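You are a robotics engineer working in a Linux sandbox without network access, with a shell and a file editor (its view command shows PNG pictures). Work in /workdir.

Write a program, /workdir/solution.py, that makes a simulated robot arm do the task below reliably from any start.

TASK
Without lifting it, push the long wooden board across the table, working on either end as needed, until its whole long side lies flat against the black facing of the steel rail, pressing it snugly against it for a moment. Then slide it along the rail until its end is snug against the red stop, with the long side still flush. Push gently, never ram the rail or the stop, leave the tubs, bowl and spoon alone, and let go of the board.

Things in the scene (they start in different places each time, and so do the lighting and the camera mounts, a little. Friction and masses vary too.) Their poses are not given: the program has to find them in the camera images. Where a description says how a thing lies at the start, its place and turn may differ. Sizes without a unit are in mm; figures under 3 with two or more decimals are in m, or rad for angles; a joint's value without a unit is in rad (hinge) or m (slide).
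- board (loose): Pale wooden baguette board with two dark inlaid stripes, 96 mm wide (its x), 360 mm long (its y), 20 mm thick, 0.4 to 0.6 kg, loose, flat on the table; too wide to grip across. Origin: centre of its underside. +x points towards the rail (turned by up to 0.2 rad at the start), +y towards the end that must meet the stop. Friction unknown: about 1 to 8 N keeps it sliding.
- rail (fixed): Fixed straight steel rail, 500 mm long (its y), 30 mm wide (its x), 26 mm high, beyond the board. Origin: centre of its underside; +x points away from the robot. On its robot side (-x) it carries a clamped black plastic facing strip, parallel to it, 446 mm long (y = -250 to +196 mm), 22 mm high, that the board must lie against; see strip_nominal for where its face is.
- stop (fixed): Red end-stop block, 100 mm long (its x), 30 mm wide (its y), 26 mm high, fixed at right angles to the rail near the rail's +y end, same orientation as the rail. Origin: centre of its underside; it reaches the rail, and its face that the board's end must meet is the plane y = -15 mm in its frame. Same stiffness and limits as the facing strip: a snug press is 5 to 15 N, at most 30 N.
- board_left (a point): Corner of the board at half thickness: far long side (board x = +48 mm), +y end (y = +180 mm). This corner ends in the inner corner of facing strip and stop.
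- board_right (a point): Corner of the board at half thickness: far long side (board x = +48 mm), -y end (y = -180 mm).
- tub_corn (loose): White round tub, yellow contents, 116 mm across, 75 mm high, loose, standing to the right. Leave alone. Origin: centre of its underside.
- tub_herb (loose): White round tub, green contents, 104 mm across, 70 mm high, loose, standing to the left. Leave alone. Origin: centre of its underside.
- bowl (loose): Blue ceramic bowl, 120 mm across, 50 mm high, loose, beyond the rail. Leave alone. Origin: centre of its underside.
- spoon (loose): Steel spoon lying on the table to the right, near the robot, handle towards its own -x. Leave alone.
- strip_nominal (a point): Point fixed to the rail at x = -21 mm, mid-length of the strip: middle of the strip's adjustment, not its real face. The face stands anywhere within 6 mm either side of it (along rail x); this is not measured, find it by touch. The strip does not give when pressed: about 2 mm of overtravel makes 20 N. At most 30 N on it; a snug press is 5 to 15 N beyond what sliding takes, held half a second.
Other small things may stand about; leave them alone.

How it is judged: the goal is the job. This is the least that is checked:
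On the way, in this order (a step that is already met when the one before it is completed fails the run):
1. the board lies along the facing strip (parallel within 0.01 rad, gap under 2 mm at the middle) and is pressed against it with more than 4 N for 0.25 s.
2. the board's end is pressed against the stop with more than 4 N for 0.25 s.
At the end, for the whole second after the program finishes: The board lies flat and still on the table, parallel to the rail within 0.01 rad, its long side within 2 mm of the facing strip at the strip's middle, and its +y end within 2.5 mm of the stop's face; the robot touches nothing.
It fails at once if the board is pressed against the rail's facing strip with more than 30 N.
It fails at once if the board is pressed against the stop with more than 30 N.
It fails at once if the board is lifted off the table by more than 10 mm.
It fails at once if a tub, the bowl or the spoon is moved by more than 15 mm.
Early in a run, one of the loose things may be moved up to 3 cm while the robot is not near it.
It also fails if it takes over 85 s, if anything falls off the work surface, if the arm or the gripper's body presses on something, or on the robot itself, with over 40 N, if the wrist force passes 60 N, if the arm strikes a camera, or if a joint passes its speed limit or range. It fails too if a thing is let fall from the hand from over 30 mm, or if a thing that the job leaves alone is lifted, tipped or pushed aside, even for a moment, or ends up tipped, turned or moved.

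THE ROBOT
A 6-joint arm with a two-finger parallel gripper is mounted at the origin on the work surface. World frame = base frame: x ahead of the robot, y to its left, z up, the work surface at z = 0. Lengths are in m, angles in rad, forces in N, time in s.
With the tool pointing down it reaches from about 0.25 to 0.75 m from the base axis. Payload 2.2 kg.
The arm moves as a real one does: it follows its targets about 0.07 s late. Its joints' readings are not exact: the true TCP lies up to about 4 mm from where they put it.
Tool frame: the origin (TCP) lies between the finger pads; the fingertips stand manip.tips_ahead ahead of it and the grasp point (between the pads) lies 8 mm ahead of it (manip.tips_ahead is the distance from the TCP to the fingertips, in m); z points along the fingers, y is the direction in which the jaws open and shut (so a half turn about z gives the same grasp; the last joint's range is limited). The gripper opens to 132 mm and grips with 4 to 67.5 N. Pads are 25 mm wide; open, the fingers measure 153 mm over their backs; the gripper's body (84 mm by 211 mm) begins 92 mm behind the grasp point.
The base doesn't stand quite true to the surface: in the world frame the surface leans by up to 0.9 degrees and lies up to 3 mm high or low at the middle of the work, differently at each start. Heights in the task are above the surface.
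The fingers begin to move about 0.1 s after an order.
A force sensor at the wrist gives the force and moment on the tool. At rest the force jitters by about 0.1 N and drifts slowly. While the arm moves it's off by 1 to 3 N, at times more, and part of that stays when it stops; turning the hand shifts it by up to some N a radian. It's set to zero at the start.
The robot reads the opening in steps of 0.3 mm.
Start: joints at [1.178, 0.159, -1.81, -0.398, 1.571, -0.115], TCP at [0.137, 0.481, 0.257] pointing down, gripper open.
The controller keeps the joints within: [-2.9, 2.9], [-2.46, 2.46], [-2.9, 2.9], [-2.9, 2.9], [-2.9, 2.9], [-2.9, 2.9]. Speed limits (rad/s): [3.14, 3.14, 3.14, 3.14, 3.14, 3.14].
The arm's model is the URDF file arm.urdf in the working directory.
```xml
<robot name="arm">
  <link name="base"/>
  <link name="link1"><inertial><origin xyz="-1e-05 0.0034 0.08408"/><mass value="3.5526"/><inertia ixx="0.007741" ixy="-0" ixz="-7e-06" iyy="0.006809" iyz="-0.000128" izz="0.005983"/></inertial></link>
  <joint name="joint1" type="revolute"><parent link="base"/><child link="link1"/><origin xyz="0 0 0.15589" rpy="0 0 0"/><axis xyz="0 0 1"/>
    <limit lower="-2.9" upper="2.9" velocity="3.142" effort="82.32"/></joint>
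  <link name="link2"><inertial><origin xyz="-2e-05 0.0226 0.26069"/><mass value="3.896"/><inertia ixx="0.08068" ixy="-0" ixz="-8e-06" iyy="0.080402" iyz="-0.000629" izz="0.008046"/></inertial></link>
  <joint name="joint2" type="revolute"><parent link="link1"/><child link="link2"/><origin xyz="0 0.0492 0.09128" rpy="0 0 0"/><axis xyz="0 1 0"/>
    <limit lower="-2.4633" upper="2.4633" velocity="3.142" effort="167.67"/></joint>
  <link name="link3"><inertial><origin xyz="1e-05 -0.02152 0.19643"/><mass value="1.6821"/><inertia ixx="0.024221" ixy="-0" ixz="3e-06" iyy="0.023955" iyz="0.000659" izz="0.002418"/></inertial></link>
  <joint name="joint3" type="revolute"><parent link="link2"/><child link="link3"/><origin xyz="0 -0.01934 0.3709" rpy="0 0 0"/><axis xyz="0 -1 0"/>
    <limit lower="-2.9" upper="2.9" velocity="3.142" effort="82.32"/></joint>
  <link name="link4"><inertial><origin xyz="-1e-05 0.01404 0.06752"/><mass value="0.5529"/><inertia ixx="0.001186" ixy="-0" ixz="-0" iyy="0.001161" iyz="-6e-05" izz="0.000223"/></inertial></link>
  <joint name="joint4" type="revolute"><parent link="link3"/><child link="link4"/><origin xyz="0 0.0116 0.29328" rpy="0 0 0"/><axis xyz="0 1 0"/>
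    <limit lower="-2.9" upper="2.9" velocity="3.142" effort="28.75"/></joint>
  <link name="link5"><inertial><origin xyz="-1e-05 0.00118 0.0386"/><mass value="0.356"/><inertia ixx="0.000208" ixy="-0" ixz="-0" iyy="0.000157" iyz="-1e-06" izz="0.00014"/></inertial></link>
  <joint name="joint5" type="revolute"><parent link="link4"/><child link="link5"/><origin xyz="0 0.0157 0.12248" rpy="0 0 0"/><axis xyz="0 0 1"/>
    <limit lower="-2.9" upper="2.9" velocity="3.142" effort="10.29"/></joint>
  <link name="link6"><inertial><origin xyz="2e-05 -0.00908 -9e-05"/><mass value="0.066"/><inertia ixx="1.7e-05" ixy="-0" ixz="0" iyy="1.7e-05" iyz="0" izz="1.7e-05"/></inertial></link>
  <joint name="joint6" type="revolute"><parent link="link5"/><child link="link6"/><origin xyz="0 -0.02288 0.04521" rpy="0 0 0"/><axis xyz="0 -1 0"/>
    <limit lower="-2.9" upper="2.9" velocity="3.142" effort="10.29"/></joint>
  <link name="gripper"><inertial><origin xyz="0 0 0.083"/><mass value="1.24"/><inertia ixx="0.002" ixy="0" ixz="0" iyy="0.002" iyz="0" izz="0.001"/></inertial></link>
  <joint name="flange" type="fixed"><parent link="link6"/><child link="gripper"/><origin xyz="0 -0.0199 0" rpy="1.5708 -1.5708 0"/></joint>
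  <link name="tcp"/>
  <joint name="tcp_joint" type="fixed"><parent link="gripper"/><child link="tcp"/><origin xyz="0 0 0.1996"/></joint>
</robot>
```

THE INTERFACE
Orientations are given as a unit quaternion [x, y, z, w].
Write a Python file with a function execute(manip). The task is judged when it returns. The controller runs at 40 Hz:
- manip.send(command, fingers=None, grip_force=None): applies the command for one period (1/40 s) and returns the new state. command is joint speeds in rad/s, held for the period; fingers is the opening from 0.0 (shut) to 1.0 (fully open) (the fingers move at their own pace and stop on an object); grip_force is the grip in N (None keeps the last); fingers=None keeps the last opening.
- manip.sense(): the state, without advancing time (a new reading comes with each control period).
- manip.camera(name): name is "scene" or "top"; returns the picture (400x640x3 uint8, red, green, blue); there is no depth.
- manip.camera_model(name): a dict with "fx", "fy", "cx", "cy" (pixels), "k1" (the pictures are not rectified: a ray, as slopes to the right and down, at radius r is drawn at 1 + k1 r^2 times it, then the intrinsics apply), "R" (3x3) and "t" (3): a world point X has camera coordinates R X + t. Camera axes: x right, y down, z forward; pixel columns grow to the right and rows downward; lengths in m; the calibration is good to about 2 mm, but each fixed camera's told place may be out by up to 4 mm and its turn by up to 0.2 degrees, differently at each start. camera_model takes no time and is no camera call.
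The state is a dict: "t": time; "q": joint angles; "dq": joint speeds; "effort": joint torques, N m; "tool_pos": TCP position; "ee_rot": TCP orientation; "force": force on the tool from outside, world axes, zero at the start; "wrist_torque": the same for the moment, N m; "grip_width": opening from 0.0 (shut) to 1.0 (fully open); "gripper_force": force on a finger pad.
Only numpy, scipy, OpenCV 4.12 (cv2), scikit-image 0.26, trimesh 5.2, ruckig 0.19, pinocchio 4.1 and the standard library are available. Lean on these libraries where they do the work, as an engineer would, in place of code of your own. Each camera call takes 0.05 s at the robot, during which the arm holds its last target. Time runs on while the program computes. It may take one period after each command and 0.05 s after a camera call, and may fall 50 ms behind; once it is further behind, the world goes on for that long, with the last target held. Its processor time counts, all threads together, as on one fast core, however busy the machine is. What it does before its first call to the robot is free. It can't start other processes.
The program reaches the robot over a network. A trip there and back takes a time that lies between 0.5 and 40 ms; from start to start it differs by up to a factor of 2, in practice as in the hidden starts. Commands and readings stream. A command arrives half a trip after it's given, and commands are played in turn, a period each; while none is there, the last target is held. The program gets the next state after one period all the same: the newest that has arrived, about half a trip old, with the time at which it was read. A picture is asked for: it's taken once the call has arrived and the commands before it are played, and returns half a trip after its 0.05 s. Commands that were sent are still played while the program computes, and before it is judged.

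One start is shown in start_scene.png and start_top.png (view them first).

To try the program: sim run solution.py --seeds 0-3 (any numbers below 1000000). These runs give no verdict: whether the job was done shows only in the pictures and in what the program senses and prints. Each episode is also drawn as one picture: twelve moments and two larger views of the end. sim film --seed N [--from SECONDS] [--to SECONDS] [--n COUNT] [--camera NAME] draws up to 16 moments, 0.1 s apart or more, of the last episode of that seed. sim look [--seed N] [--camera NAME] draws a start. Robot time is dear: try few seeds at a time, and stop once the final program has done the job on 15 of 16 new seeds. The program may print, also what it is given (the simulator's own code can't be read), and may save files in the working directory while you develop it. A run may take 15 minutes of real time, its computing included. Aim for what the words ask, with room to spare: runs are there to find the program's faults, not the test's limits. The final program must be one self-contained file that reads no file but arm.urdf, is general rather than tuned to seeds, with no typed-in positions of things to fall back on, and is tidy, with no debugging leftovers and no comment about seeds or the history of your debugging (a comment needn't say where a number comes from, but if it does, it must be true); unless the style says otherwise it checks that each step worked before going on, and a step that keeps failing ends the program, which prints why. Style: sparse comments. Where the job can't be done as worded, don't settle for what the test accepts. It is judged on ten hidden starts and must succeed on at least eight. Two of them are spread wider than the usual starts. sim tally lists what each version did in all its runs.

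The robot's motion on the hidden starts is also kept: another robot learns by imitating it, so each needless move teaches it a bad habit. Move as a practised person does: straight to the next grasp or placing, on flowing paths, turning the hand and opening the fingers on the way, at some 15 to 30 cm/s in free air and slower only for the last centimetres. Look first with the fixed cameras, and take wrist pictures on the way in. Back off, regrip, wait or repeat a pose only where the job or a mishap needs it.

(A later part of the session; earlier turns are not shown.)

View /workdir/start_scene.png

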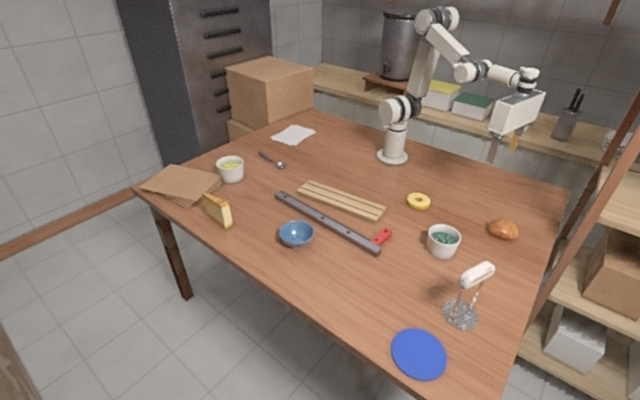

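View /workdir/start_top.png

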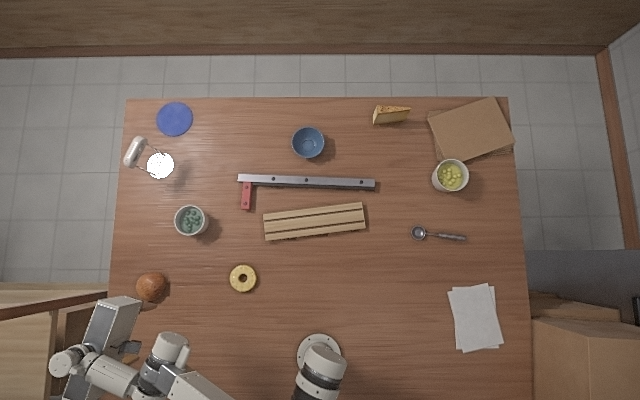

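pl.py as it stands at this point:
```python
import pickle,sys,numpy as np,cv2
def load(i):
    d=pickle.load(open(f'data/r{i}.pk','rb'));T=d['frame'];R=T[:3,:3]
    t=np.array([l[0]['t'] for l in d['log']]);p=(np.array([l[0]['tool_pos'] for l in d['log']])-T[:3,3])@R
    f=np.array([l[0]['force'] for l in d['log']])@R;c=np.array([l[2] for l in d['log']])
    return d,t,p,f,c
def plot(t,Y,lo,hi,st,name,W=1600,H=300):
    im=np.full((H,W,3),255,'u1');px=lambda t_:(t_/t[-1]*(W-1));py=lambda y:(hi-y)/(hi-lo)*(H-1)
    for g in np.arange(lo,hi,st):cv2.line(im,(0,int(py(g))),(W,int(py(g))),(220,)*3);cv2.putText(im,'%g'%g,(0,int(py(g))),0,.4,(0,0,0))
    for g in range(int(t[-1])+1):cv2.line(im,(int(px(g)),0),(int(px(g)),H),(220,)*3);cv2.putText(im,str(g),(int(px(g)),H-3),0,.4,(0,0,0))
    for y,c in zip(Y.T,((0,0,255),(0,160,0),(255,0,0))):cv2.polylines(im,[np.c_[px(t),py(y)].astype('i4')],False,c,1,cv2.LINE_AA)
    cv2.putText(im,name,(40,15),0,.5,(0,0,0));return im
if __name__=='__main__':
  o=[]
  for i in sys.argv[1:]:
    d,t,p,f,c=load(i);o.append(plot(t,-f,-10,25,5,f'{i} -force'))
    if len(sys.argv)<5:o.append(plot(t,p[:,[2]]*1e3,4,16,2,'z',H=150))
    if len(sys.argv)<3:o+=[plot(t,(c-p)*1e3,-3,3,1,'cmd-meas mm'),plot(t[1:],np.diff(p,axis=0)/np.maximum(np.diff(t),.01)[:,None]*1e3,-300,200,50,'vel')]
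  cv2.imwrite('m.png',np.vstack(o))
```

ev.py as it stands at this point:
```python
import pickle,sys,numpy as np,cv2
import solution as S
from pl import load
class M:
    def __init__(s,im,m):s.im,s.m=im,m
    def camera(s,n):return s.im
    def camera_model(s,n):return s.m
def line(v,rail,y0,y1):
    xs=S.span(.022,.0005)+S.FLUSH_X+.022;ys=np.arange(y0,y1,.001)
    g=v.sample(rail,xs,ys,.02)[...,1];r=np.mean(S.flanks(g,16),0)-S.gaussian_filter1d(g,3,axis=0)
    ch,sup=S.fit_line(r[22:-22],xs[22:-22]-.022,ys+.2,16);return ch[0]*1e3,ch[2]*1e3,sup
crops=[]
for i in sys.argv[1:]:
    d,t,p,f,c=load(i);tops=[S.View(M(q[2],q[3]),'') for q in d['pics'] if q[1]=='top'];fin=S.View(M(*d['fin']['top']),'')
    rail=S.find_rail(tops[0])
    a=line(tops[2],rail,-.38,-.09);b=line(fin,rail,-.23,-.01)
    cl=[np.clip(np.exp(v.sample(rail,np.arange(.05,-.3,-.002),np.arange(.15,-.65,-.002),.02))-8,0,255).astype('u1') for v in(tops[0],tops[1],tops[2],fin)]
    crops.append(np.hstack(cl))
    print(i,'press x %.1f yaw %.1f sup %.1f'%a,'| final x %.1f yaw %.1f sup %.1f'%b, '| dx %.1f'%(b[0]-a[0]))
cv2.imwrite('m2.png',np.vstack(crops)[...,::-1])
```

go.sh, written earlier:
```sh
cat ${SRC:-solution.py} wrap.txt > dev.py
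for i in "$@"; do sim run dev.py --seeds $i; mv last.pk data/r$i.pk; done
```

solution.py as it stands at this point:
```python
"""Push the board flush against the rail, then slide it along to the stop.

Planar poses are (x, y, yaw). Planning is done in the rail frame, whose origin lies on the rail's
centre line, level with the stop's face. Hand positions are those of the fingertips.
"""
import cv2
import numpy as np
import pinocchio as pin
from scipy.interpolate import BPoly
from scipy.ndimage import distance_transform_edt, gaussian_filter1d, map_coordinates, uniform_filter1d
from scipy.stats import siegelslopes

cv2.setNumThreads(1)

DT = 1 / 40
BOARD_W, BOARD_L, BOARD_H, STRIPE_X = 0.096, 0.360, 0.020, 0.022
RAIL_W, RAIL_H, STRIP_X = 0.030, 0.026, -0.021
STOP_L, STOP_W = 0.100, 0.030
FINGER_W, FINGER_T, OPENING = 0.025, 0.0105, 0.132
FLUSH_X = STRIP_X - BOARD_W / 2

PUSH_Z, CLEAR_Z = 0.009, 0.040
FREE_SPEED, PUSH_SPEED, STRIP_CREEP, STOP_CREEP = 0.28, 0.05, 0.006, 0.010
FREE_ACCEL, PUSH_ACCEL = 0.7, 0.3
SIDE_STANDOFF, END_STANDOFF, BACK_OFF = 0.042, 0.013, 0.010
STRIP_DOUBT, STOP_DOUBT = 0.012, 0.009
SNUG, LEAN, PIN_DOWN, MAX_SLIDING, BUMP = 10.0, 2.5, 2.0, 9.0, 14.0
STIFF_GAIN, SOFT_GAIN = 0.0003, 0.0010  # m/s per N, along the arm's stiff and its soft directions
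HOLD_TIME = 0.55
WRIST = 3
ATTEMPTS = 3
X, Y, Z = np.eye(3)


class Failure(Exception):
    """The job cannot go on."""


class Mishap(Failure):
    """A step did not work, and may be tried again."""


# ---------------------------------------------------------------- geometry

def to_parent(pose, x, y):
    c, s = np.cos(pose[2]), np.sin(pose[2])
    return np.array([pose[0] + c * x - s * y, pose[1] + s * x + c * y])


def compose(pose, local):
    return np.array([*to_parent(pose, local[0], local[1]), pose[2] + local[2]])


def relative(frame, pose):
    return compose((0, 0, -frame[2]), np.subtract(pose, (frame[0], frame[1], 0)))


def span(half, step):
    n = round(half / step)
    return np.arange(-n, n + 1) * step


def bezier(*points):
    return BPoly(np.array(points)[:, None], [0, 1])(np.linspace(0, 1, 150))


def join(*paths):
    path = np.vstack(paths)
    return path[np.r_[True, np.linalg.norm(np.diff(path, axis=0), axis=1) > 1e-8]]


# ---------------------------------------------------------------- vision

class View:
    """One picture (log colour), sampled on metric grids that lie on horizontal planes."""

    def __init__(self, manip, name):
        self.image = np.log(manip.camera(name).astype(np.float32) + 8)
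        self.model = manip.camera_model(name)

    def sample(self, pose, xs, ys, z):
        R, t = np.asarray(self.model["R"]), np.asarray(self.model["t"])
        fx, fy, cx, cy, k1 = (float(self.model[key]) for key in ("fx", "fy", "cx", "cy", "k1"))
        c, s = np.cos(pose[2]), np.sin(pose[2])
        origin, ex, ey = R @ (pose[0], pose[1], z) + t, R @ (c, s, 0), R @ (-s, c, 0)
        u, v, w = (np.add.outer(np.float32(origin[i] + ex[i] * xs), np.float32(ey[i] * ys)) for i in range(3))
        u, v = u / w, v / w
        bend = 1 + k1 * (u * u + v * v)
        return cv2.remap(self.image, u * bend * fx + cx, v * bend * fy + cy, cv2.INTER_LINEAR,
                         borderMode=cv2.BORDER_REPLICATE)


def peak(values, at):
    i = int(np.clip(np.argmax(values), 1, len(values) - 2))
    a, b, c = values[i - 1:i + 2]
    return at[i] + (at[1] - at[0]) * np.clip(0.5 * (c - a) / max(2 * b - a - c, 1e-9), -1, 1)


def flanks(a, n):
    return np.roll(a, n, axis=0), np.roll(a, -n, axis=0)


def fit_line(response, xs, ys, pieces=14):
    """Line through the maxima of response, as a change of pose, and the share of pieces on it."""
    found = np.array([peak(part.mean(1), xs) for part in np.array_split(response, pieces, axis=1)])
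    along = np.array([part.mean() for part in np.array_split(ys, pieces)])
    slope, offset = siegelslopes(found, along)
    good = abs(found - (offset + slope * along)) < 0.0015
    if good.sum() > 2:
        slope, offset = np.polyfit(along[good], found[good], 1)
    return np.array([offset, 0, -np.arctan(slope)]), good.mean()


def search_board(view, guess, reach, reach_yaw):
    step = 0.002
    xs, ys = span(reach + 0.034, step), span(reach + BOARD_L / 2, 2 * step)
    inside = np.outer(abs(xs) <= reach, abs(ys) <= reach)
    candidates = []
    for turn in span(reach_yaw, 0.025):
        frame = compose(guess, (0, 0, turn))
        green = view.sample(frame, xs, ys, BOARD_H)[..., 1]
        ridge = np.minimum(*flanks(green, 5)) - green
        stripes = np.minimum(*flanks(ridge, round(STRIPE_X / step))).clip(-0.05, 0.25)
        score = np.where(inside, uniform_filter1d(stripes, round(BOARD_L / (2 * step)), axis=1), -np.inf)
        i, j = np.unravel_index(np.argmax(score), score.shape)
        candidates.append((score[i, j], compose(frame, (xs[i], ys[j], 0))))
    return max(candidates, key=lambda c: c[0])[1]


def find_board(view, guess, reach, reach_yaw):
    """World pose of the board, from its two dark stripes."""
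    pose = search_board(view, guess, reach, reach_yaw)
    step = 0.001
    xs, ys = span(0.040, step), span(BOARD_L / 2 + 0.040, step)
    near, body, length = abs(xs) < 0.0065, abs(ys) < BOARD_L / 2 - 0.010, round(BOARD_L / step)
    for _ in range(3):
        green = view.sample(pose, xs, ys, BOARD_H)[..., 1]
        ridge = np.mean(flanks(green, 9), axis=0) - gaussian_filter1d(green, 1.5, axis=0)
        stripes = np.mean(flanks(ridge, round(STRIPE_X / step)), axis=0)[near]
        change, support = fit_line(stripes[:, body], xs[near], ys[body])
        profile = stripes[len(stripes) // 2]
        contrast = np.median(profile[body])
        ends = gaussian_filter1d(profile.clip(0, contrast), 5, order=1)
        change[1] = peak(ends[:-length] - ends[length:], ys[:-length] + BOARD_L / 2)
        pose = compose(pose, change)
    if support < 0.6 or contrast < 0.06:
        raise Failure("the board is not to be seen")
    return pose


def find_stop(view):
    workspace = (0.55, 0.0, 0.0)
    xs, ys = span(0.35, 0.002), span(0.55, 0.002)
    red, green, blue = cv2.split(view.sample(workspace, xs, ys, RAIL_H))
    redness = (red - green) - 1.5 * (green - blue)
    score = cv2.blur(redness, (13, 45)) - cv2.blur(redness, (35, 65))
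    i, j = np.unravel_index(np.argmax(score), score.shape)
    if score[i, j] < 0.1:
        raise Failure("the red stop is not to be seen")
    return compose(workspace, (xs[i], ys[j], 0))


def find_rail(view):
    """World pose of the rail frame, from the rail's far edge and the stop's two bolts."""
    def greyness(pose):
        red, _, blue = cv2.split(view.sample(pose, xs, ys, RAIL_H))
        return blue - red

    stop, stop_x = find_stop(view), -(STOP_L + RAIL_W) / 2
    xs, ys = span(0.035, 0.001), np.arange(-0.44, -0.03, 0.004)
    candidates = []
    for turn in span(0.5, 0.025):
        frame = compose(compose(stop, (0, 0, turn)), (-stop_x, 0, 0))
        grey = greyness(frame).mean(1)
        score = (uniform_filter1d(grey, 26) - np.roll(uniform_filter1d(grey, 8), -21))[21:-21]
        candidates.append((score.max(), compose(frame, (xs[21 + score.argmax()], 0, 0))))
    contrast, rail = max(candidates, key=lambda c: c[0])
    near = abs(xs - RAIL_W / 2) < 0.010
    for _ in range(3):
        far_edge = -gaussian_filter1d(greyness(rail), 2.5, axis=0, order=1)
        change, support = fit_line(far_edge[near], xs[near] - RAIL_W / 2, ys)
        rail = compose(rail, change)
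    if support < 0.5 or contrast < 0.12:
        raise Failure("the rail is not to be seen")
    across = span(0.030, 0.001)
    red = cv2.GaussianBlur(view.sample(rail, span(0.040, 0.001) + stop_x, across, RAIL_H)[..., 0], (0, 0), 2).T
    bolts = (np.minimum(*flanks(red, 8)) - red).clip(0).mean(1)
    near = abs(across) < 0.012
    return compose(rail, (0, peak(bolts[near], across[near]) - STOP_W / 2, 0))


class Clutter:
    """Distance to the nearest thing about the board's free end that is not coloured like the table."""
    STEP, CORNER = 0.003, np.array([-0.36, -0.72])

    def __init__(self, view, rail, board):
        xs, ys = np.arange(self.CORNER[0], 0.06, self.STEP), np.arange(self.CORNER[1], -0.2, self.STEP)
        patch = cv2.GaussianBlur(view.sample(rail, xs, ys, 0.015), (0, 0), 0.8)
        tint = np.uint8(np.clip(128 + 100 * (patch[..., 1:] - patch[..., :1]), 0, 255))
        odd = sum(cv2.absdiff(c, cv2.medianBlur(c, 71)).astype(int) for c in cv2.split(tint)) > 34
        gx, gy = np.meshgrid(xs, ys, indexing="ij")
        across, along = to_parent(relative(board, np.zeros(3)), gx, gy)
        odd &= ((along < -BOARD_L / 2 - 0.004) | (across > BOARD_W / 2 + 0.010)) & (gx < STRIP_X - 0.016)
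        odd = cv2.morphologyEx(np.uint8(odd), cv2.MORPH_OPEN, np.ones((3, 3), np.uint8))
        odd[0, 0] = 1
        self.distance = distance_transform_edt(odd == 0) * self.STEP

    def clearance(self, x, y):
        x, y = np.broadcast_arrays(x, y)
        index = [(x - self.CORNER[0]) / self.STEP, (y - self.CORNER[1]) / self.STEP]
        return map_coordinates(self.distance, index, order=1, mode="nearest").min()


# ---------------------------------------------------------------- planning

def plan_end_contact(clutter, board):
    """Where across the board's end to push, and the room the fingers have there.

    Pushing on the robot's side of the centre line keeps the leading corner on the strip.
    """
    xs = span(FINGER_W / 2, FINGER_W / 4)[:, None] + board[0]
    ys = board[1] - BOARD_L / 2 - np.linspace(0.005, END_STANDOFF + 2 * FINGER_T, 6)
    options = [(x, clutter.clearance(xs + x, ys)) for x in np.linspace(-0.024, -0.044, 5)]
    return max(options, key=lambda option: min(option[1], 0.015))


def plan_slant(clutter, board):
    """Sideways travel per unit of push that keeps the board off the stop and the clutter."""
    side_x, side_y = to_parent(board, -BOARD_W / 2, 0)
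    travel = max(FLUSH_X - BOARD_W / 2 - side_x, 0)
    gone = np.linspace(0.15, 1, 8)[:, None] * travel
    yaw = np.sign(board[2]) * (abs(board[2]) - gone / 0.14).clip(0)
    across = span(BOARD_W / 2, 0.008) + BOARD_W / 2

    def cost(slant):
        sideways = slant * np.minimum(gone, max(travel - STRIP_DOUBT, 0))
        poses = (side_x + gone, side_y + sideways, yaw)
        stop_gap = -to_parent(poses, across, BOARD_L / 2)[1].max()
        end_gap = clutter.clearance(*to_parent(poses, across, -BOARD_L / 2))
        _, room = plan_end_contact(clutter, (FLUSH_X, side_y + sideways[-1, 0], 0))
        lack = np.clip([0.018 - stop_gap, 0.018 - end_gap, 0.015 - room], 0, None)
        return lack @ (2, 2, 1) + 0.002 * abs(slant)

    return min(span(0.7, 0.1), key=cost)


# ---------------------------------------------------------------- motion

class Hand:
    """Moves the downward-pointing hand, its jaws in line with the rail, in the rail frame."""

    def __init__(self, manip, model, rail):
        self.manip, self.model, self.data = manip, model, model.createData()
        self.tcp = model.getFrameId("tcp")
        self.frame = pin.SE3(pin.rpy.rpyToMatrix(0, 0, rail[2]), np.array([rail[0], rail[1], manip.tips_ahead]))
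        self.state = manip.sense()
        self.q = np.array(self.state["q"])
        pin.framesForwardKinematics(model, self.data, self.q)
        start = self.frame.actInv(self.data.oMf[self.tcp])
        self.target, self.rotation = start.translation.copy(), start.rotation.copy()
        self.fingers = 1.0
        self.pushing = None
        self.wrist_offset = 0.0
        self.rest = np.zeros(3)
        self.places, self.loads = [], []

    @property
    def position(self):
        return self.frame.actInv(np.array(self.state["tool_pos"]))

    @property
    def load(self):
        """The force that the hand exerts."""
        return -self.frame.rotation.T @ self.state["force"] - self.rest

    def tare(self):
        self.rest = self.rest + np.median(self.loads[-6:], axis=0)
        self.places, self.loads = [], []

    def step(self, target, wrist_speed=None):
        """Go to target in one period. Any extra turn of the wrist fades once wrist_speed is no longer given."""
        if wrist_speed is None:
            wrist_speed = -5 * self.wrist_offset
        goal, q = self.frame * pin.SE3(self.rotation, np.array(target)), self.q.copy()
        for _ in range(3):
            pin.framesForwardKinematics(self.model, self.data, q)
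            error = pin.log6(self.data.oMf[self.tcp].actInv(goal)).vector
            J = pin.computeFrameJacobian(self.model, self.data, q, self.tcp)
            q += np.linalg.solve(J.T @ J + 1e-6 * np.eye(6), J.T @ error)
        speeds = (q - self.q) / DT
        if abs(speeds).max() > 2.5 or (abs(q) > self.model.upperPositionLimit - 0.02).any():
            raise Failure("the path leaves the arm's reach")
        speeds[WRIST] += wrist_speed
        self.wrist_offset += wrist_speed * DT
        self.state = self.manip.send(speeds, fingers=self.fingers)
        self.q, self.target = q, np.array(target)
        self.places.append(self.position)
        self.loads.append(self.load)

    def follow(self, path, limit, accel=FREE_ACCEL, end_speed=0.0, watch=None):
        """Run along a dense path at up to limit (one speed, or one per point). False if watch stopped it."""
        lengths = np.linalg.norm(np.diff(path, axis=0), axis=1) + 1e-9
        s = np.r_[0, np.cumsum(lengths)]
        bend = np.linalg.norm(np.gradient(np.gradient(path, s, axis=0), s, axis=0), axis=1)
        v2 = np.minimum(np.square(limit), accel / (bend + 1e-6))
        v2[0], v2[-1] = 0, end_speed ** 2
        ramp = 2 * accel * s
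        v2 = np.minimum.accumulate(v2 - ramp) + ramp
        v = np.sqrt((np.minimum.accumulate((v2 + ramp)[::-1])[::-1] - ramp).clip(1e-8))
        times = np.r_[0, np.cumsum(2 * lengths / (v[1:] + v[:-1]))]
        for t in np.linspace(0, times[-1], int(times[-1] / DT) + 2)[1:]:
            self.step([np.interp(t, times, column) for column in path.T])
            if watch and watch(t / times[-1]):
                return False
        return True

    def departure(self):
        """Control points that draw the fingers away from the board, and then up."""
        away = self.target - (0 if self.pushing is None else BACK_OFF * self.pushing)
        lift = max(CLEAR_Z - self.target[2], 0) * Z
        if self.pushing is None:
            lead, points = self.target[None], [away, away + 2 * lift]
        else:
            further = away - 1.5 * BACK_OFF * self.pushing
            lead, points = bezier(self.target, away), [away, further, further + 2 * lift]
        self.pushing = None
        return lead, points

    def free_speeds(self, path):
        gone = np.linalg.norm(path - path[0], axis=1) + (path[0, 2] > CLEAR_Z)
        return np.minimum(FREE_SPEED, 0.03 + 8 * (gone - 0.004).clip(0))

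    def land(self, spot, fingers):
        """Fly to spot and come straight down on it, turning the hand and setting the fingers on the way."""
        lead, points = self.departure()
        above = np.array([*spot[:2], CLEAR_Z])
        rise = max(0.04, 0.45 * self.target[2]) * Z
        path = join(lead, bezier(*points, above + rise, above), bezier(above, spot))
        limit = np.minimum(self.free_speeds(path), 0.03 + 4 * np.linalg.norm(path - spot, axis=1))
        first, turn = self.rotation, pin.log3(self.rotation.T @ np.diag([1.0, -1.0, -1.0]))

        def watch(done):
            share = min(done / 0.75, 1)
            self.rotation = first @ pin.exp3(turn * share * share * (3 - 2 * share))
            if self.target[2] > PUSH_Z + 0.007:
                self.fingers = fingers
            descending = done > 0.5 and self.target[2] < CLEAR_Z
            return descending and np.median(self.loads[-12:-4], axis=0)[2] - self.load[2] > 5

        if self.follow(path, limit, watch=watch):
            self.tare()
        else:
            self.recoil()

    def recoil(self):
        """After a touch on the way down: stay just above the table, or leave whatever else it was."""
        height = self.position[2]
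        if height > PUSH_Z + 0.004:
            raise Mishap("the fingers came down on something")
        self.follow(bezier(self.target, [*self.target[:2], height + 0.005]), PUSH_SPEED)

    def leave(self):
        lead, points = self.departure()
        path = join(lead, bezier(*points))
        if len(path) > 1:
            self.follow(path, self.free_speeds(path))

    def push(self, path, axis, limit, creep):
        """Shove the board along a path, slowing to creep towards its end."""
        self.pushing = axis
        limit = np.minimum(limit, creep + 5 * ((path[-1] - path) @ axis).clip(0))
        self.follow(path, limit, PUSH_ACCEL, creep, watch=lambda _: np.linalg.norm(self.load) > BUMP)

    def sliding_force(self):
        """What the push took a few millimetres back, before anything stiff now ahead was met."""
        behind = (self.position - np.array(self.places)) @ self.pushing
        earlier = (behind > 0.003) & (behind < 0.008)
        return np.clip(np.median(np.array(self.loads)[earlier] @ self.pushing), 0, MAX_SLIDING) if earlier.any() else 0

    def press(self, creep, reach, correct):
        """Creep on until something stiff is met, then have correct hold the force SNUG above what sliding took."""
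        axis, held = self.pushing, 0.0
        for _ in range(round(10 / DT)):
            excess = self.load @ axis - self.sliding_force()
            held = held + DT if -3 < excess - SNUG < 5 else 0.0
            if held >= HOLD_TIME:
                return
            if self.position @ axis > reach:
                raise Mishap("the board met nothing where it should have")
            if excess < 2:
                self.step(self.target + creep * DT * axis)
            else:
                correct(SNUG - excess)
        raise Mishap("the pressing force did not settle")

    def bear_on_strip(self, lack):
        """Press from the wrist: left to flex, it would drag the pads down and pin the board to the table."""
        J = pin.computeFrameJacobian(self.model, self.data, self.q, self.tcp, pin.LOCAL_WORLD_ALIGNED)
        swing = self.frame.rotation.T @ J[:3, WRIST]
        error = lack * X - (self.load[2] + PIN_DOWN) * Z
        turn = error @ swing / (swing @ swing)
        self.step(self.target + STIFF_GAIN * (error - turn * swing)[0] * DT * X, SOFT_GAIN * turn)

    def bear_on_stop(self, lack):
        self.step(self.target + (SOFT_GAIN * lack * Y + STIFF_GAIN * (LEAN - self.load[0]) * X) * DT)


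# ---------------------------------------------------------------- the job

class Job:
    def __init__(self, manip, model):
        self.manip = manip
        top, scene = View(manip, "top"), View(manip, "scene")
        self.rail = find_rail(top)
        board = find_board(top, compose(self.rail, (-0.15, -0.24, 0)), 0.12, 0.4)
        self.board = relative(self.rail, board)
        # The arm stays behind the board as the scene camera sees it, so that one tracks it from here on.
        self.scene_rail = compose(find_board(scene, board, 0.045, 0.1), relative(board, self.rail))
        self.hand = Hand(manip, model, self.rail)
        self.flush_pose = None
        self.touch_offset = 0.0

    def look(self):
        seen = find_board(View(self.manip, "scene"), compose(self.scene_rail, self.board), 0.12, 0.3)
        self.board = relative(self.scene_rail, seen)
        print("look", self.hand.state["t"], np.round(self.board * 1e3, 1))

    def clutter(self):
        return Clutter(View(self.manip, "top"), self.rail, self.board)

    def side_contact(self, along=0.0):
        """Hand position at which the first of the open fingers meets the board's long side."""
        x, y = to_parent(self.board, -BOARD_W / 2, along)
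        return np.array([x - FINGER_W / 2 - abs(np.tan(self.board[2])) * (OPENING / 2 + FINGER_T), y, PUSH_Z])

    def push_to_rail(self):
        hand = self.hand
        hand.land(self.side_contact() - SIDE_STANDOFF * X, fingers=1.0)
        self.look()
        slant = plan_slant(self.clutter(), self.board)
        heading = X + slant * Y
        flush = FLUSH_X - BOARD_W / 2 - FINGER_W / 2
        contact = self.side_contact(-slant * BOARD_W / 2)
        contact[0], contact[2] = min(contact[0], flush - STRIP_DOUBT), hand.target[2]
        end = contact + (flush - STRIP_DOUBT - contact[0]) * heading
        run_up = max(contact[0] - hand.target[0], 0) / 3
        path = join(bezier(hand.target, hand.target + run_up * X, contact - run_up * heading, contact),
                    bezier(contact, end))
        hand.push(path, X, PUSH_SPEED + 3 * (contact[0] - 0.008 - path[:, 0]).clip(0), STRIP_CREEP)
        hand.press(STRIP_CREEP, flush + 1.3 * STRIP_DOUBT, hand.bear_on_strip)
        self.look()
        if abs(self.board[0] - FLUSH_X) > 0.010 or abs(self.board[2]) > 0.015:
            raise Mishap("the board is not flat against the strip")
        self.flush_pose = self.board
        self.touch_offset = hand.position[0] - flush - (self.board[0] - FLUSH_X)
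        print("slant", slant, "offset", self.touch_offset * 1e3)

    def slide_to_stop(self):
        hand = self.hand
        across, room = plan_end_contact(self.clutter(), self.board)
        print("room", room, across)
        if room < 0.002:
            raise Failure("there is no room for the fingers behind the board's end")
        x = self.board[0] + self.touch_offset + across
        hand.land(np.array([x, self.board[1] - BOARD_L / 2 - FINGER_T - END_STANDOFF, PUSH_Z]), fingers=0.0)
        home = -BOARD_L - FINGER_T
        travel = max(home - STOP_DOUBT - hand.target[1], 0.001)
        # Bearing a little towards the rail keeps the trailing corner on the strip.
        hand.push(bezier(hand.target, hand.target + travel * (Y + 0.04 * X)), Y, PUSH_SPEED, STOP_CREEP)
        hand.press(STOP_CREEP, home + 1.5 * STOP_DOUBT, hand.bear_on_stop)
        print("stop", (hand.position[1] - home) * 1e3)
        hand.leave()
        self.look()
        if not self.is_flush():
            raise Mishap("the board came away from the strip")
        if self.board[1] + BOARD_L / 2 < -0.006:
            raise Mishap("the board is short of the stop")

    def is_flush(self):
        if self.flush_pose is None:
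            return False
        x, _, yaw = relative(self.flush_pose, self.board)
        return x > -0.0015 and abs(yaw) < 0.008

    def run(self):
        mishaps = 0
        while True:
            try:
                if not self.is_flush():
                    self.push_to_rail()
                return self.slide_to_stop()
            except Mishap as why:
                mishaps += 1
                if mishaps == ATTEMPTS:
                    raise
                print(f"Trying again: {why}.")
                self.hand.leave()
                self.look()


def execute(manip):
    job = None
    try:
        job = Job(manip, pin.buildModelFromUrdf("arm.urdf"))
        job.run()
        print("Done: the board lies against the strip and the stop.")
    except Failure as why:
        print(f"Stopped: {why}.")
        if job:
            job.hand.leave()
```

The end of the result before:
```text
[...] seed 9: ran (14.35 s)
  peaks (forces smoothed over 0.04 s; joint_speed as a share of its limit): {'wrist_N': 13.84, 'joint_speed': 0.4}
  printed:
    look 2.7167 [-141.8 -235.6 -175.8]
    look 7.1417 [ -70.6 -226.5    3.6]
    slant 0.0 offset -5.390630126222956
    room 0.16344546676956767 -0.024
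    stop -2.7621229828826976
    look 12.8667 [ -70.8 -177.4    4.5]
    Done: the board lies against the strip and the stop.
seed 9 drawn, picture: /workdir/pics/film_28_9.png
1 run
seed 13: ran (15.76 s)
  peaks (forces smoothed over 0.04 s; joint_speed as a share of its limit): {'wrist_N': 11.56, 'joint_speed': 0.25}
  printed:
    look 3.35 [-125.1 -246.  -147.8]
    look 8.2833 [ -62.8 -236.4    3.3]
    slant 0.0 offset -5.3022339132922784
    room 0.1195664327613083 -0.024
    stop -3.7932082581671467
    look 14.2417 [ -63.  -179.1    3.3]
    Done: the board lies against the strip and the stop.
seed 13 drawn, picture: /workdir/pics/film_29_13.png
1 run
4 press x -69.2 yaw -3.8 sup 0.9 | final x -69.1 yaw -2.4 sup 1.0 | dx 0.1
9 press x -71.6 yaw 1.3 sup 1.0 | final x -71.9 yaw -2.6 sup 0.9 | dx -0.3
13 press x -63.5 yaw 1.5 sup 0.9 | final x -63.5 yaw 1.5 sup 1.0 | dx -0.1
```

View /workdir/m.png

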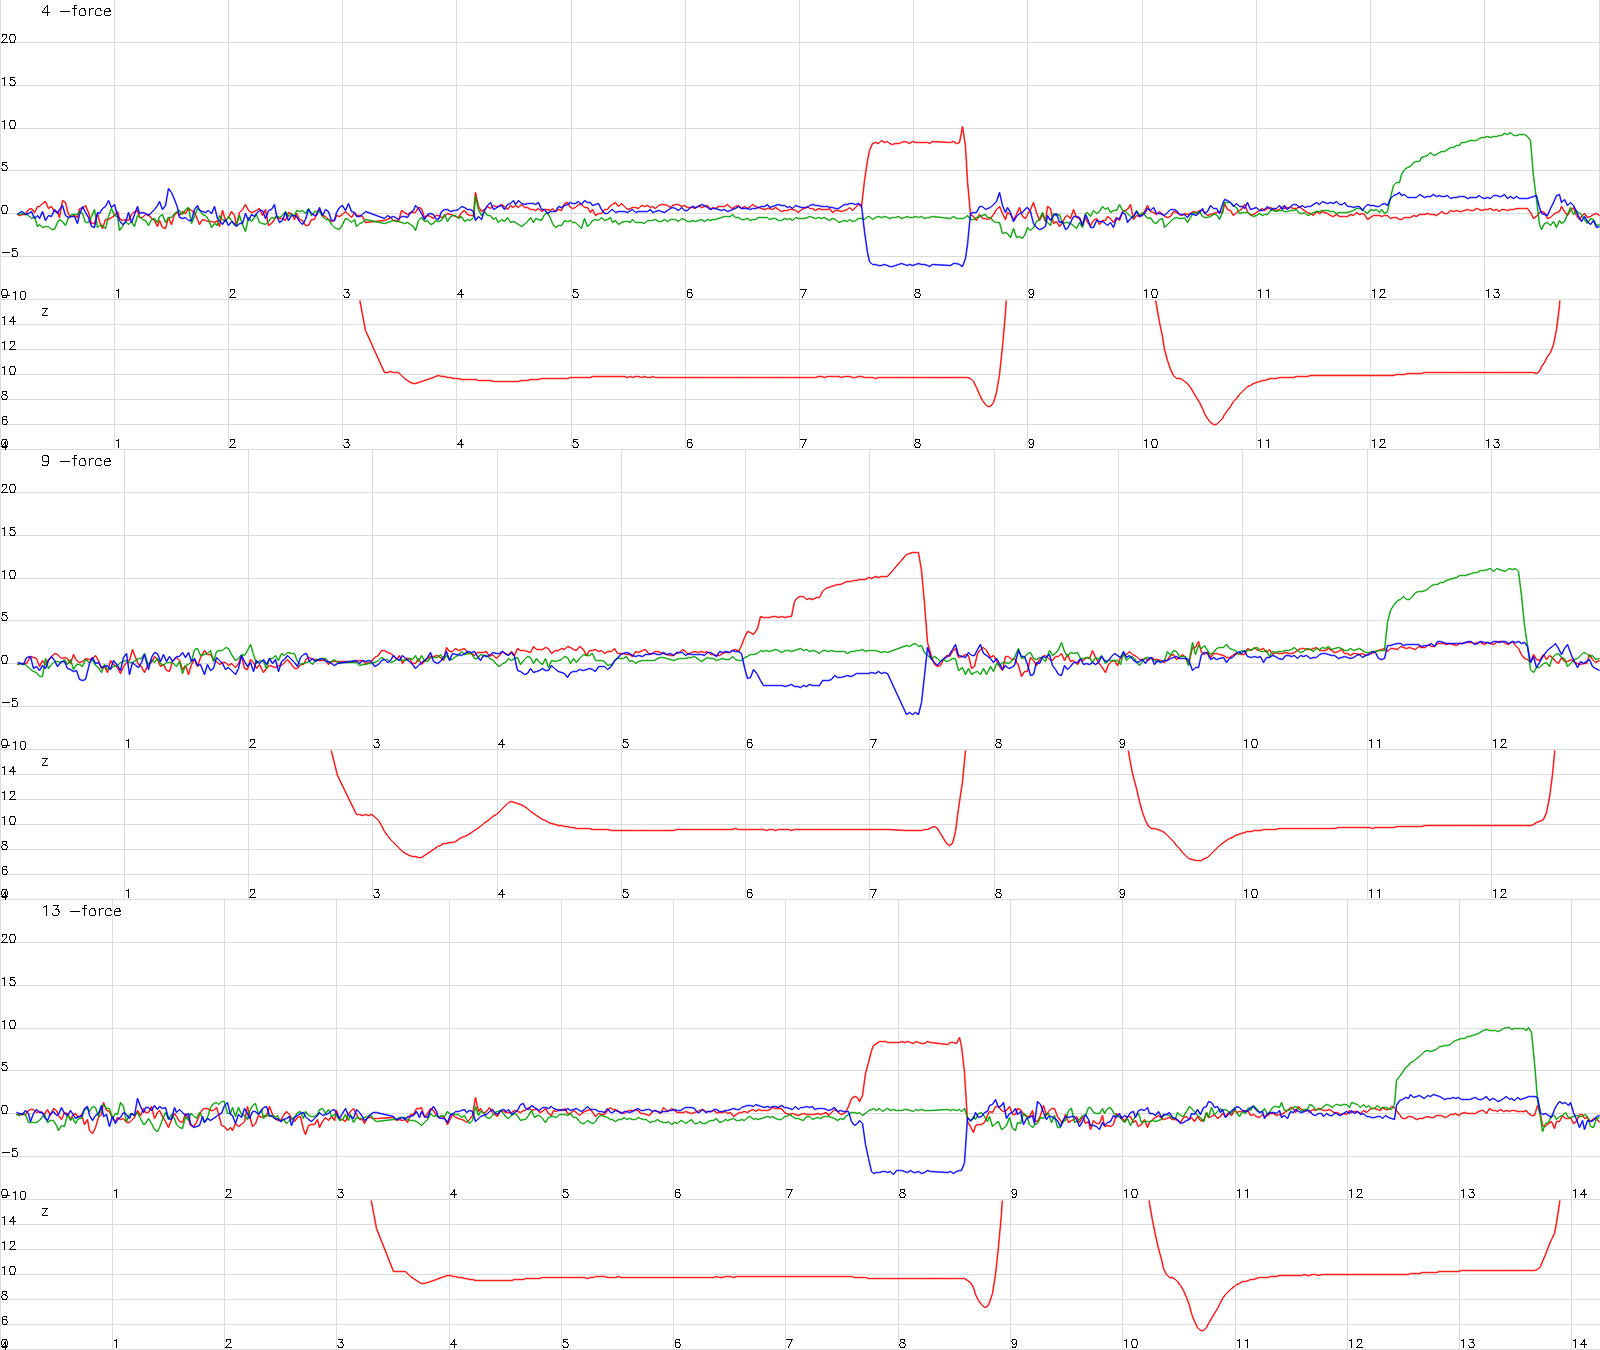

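```bash
cd /workdir; python3 - <<'E'
s=open('solution.py').read()
def rep(a,b):
    global s
    assert s.count(a)==1,a
    s=s.replace(a,b)
rep("0.0003, 0.0010  #","0.0003, 0.0015  #")
rep("0.28, 0.05, 0.006, 0.010","0.28, 0.05, 0.007, 0.010")
rep("STRIP_DOUBT, STOP_DOUBT = 0.012, 0.009","STRIP_DOUBT, STOP_DOUBT = 0.014, 0.009")
rep("PUSH_Z, CLEAR_Z = 0.009, 0.040","PUSH_Z, SAG, CLEAR_Z = 0.009, 0.002, 0.040")
rep("HOLD_TIME = 0.55\n","TABLE_FRICTION = 0.3\nHOLD_TIME = 0.55\n")
rep("            held = held + DT if -3 < excess - SNUG < 5 else 0.0\n",
"""            lost = TABLE_FRICTION * max(-self.load[2], 0)
            held = held + DT if SNUG - 3 + lost < excess < SNUG + 5 else 0.0
""")
rep("np.median(self.loads[-6:], axis=0)","np.median(self.loads[-10:-2], axis=0)")
rep('''        if self.follow(path, limit, watch=watch):
            self.tare()
        else:
            self.recoil()
''','''        landed = self.follow(path, limit, watch=watch)
        self.tare()
        if not landed:
            self.recoil()
''')
rep("flush + 1.3 * STRIP_DOUBT","flush + STRIP_DOUBT")
rep('''        self.flush_pose = None
        self.touch_offset = 0.0
''','''        self.flush_pose = self.end_contact = None
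        self.touch_offset = 0.0
        self.mishaps = 0
''')
rep('''        print("slant", slant, "offset", self.touch_offset * 1e3)
''','''        self.end_contact = plan_end_contact(self.clutter(), self.board)
        print("slant", slant, "offset", self.touch_offset * 1e3, self.end_contact)
''')
rep('''plan_end_contact(self.clutter(), self.board)
        print("room", room, across)
''','''self.end_contact
''')
rep('''        hand.land(np.array([x, self.board[1] - BOARD_L / 2 - FINGER_T - END_STANDOFF, PUSH_Z]), fingers=0.0)
''','''        y = self.board[1] - BOARD_L / 2 - FINGER_T - END_STANDOFF - min(0.006 * self.mishaps, room / 2)
        hand.land(np.array([x, y, PUSH_Z + SAG]), fingers=0.0)
''')
rep('''        hand.push(bezier(hand.target, hand.target + travel * (Y + 0.04 * X)), Y, PUSH_SPEED, STOP_CREEP)
''','''        end = hand.target + travel * (Y + 0.04 * X) - SAG * Z
        hand.push(bezier(hand.target, end), Y, PUSH_SPEED, STOP_CREEP)
''')
rep('''        mishaps = 0
        while''','''        while''')
rep('''                mishaps += 1
                if mishaps ==''','''                self.mishaps += 1
                if self.mishaps ==''')
open('solution.py','w').write(s)
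E
bash go.sh 13 1 10 15 | grep -v -e drawn -e '^1 run'; python3 pl.py 13 1 10 15; python3 ev.py 13 1 10 15
```

View /workdir/m.png

```text
seed 13: ran (15.96 s)
  peaks (forces smoothed over 0.04 s; joint_speed as a share of its limit): {'wrist_N': 13.61, 'joint_speed': 0.25}
  printed:
    look 3.35 [-125.1 -246.  -147.8]
    look 8.6833 [ -62.8 -236.3    3.4]
    slant 0.0 offset -5.242749099217903 (np.float64(-0.024), np.float64(0.11967205489496016))
    stop -3.7828505518697764
    look 14.4417 [ -63.  -178.8    3. ]
    Done: the board lies against the strip and the stop.
seed 1: ran (15.9 s)
  peaks (forces smoothed over 0.04 s; joint_speed as a share of its limit): {'wrist_N': 17.6, 'joint_speed': 0.25}
  printed:
    look 3.175 [-154.7 -222.4  -62.4]
    look 9.1333 [ -66.7 -217.2   -0.8]
    slant 0.0 offset 0.05123104127036093 (np.float64(-0.024), np.float64(0.1657731535852517))
    stop -4.126933157719503
    look 14.3917 [ -66.7 -179.3   -0.7]
    Done: the board lies against the strip and the stop.
seed 10: ran (15.72 s, 0.05 s of it while the program computed)
  peaks (forces smoothed over 0.04 s; joint_speed as a share of its limit): {'wrist_N': 12.74, 'joint_speed': 0.28}
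  printed:
    look 3.3417 [-125.7 -218.6   26.7]
    look 8.6167 [ -68.2 -219.6   -2.7]
    slant 0.0 offset 1.5112701497024261 (np.float64(-0.024), np.float64(0.101182855375))
    stop -0.7937980648095588
    look 14.225 [ -68.  -178.8   -2.3]
    Done: the board lies against the strip and the stop.
seed 15: ran (14.72 s, 0.05 s of it while the program computed)
  peaks (forces smoothed over 0.04 s; joint_speed as a share of its limit): {'wrist_N': 12.96, 'joint_speed': 0.3}
  printed:
    look 2.9667 [-126.  -219.6   22.9]
    look 7.6167 [ -70.5 -219.8    3.7]
    slant 0.0 offset -0.40303681351699927 (np.float64(-0.024), np.float64(0.12723388077272726))
    stop -0.7179696970767147
    look 13.2417 [ -70.7 -180.8    3.1]
    Done: the board lies against the strip and the stop.
13 press x -63.6 yaw 1.3 sup 0.9 | final x -63.6 yaw 1.1 sup 1.0 | dx -0.0
1 press x -68.0 yaw 0.9 sup 0.9 | final x -67.9 yaw -0.4 sup 1.0 | dx 0.1
10 press x -68.8 yaw -0.9 sup 1.0 | final x -69.0 yaw -4.8 sup 1.0 | dx -0.3
15 press x -70.1 yaw 3.9 sup 1.0 | final x -70.0 yaw 2.2 sup 1.0 | dx 0.1
```

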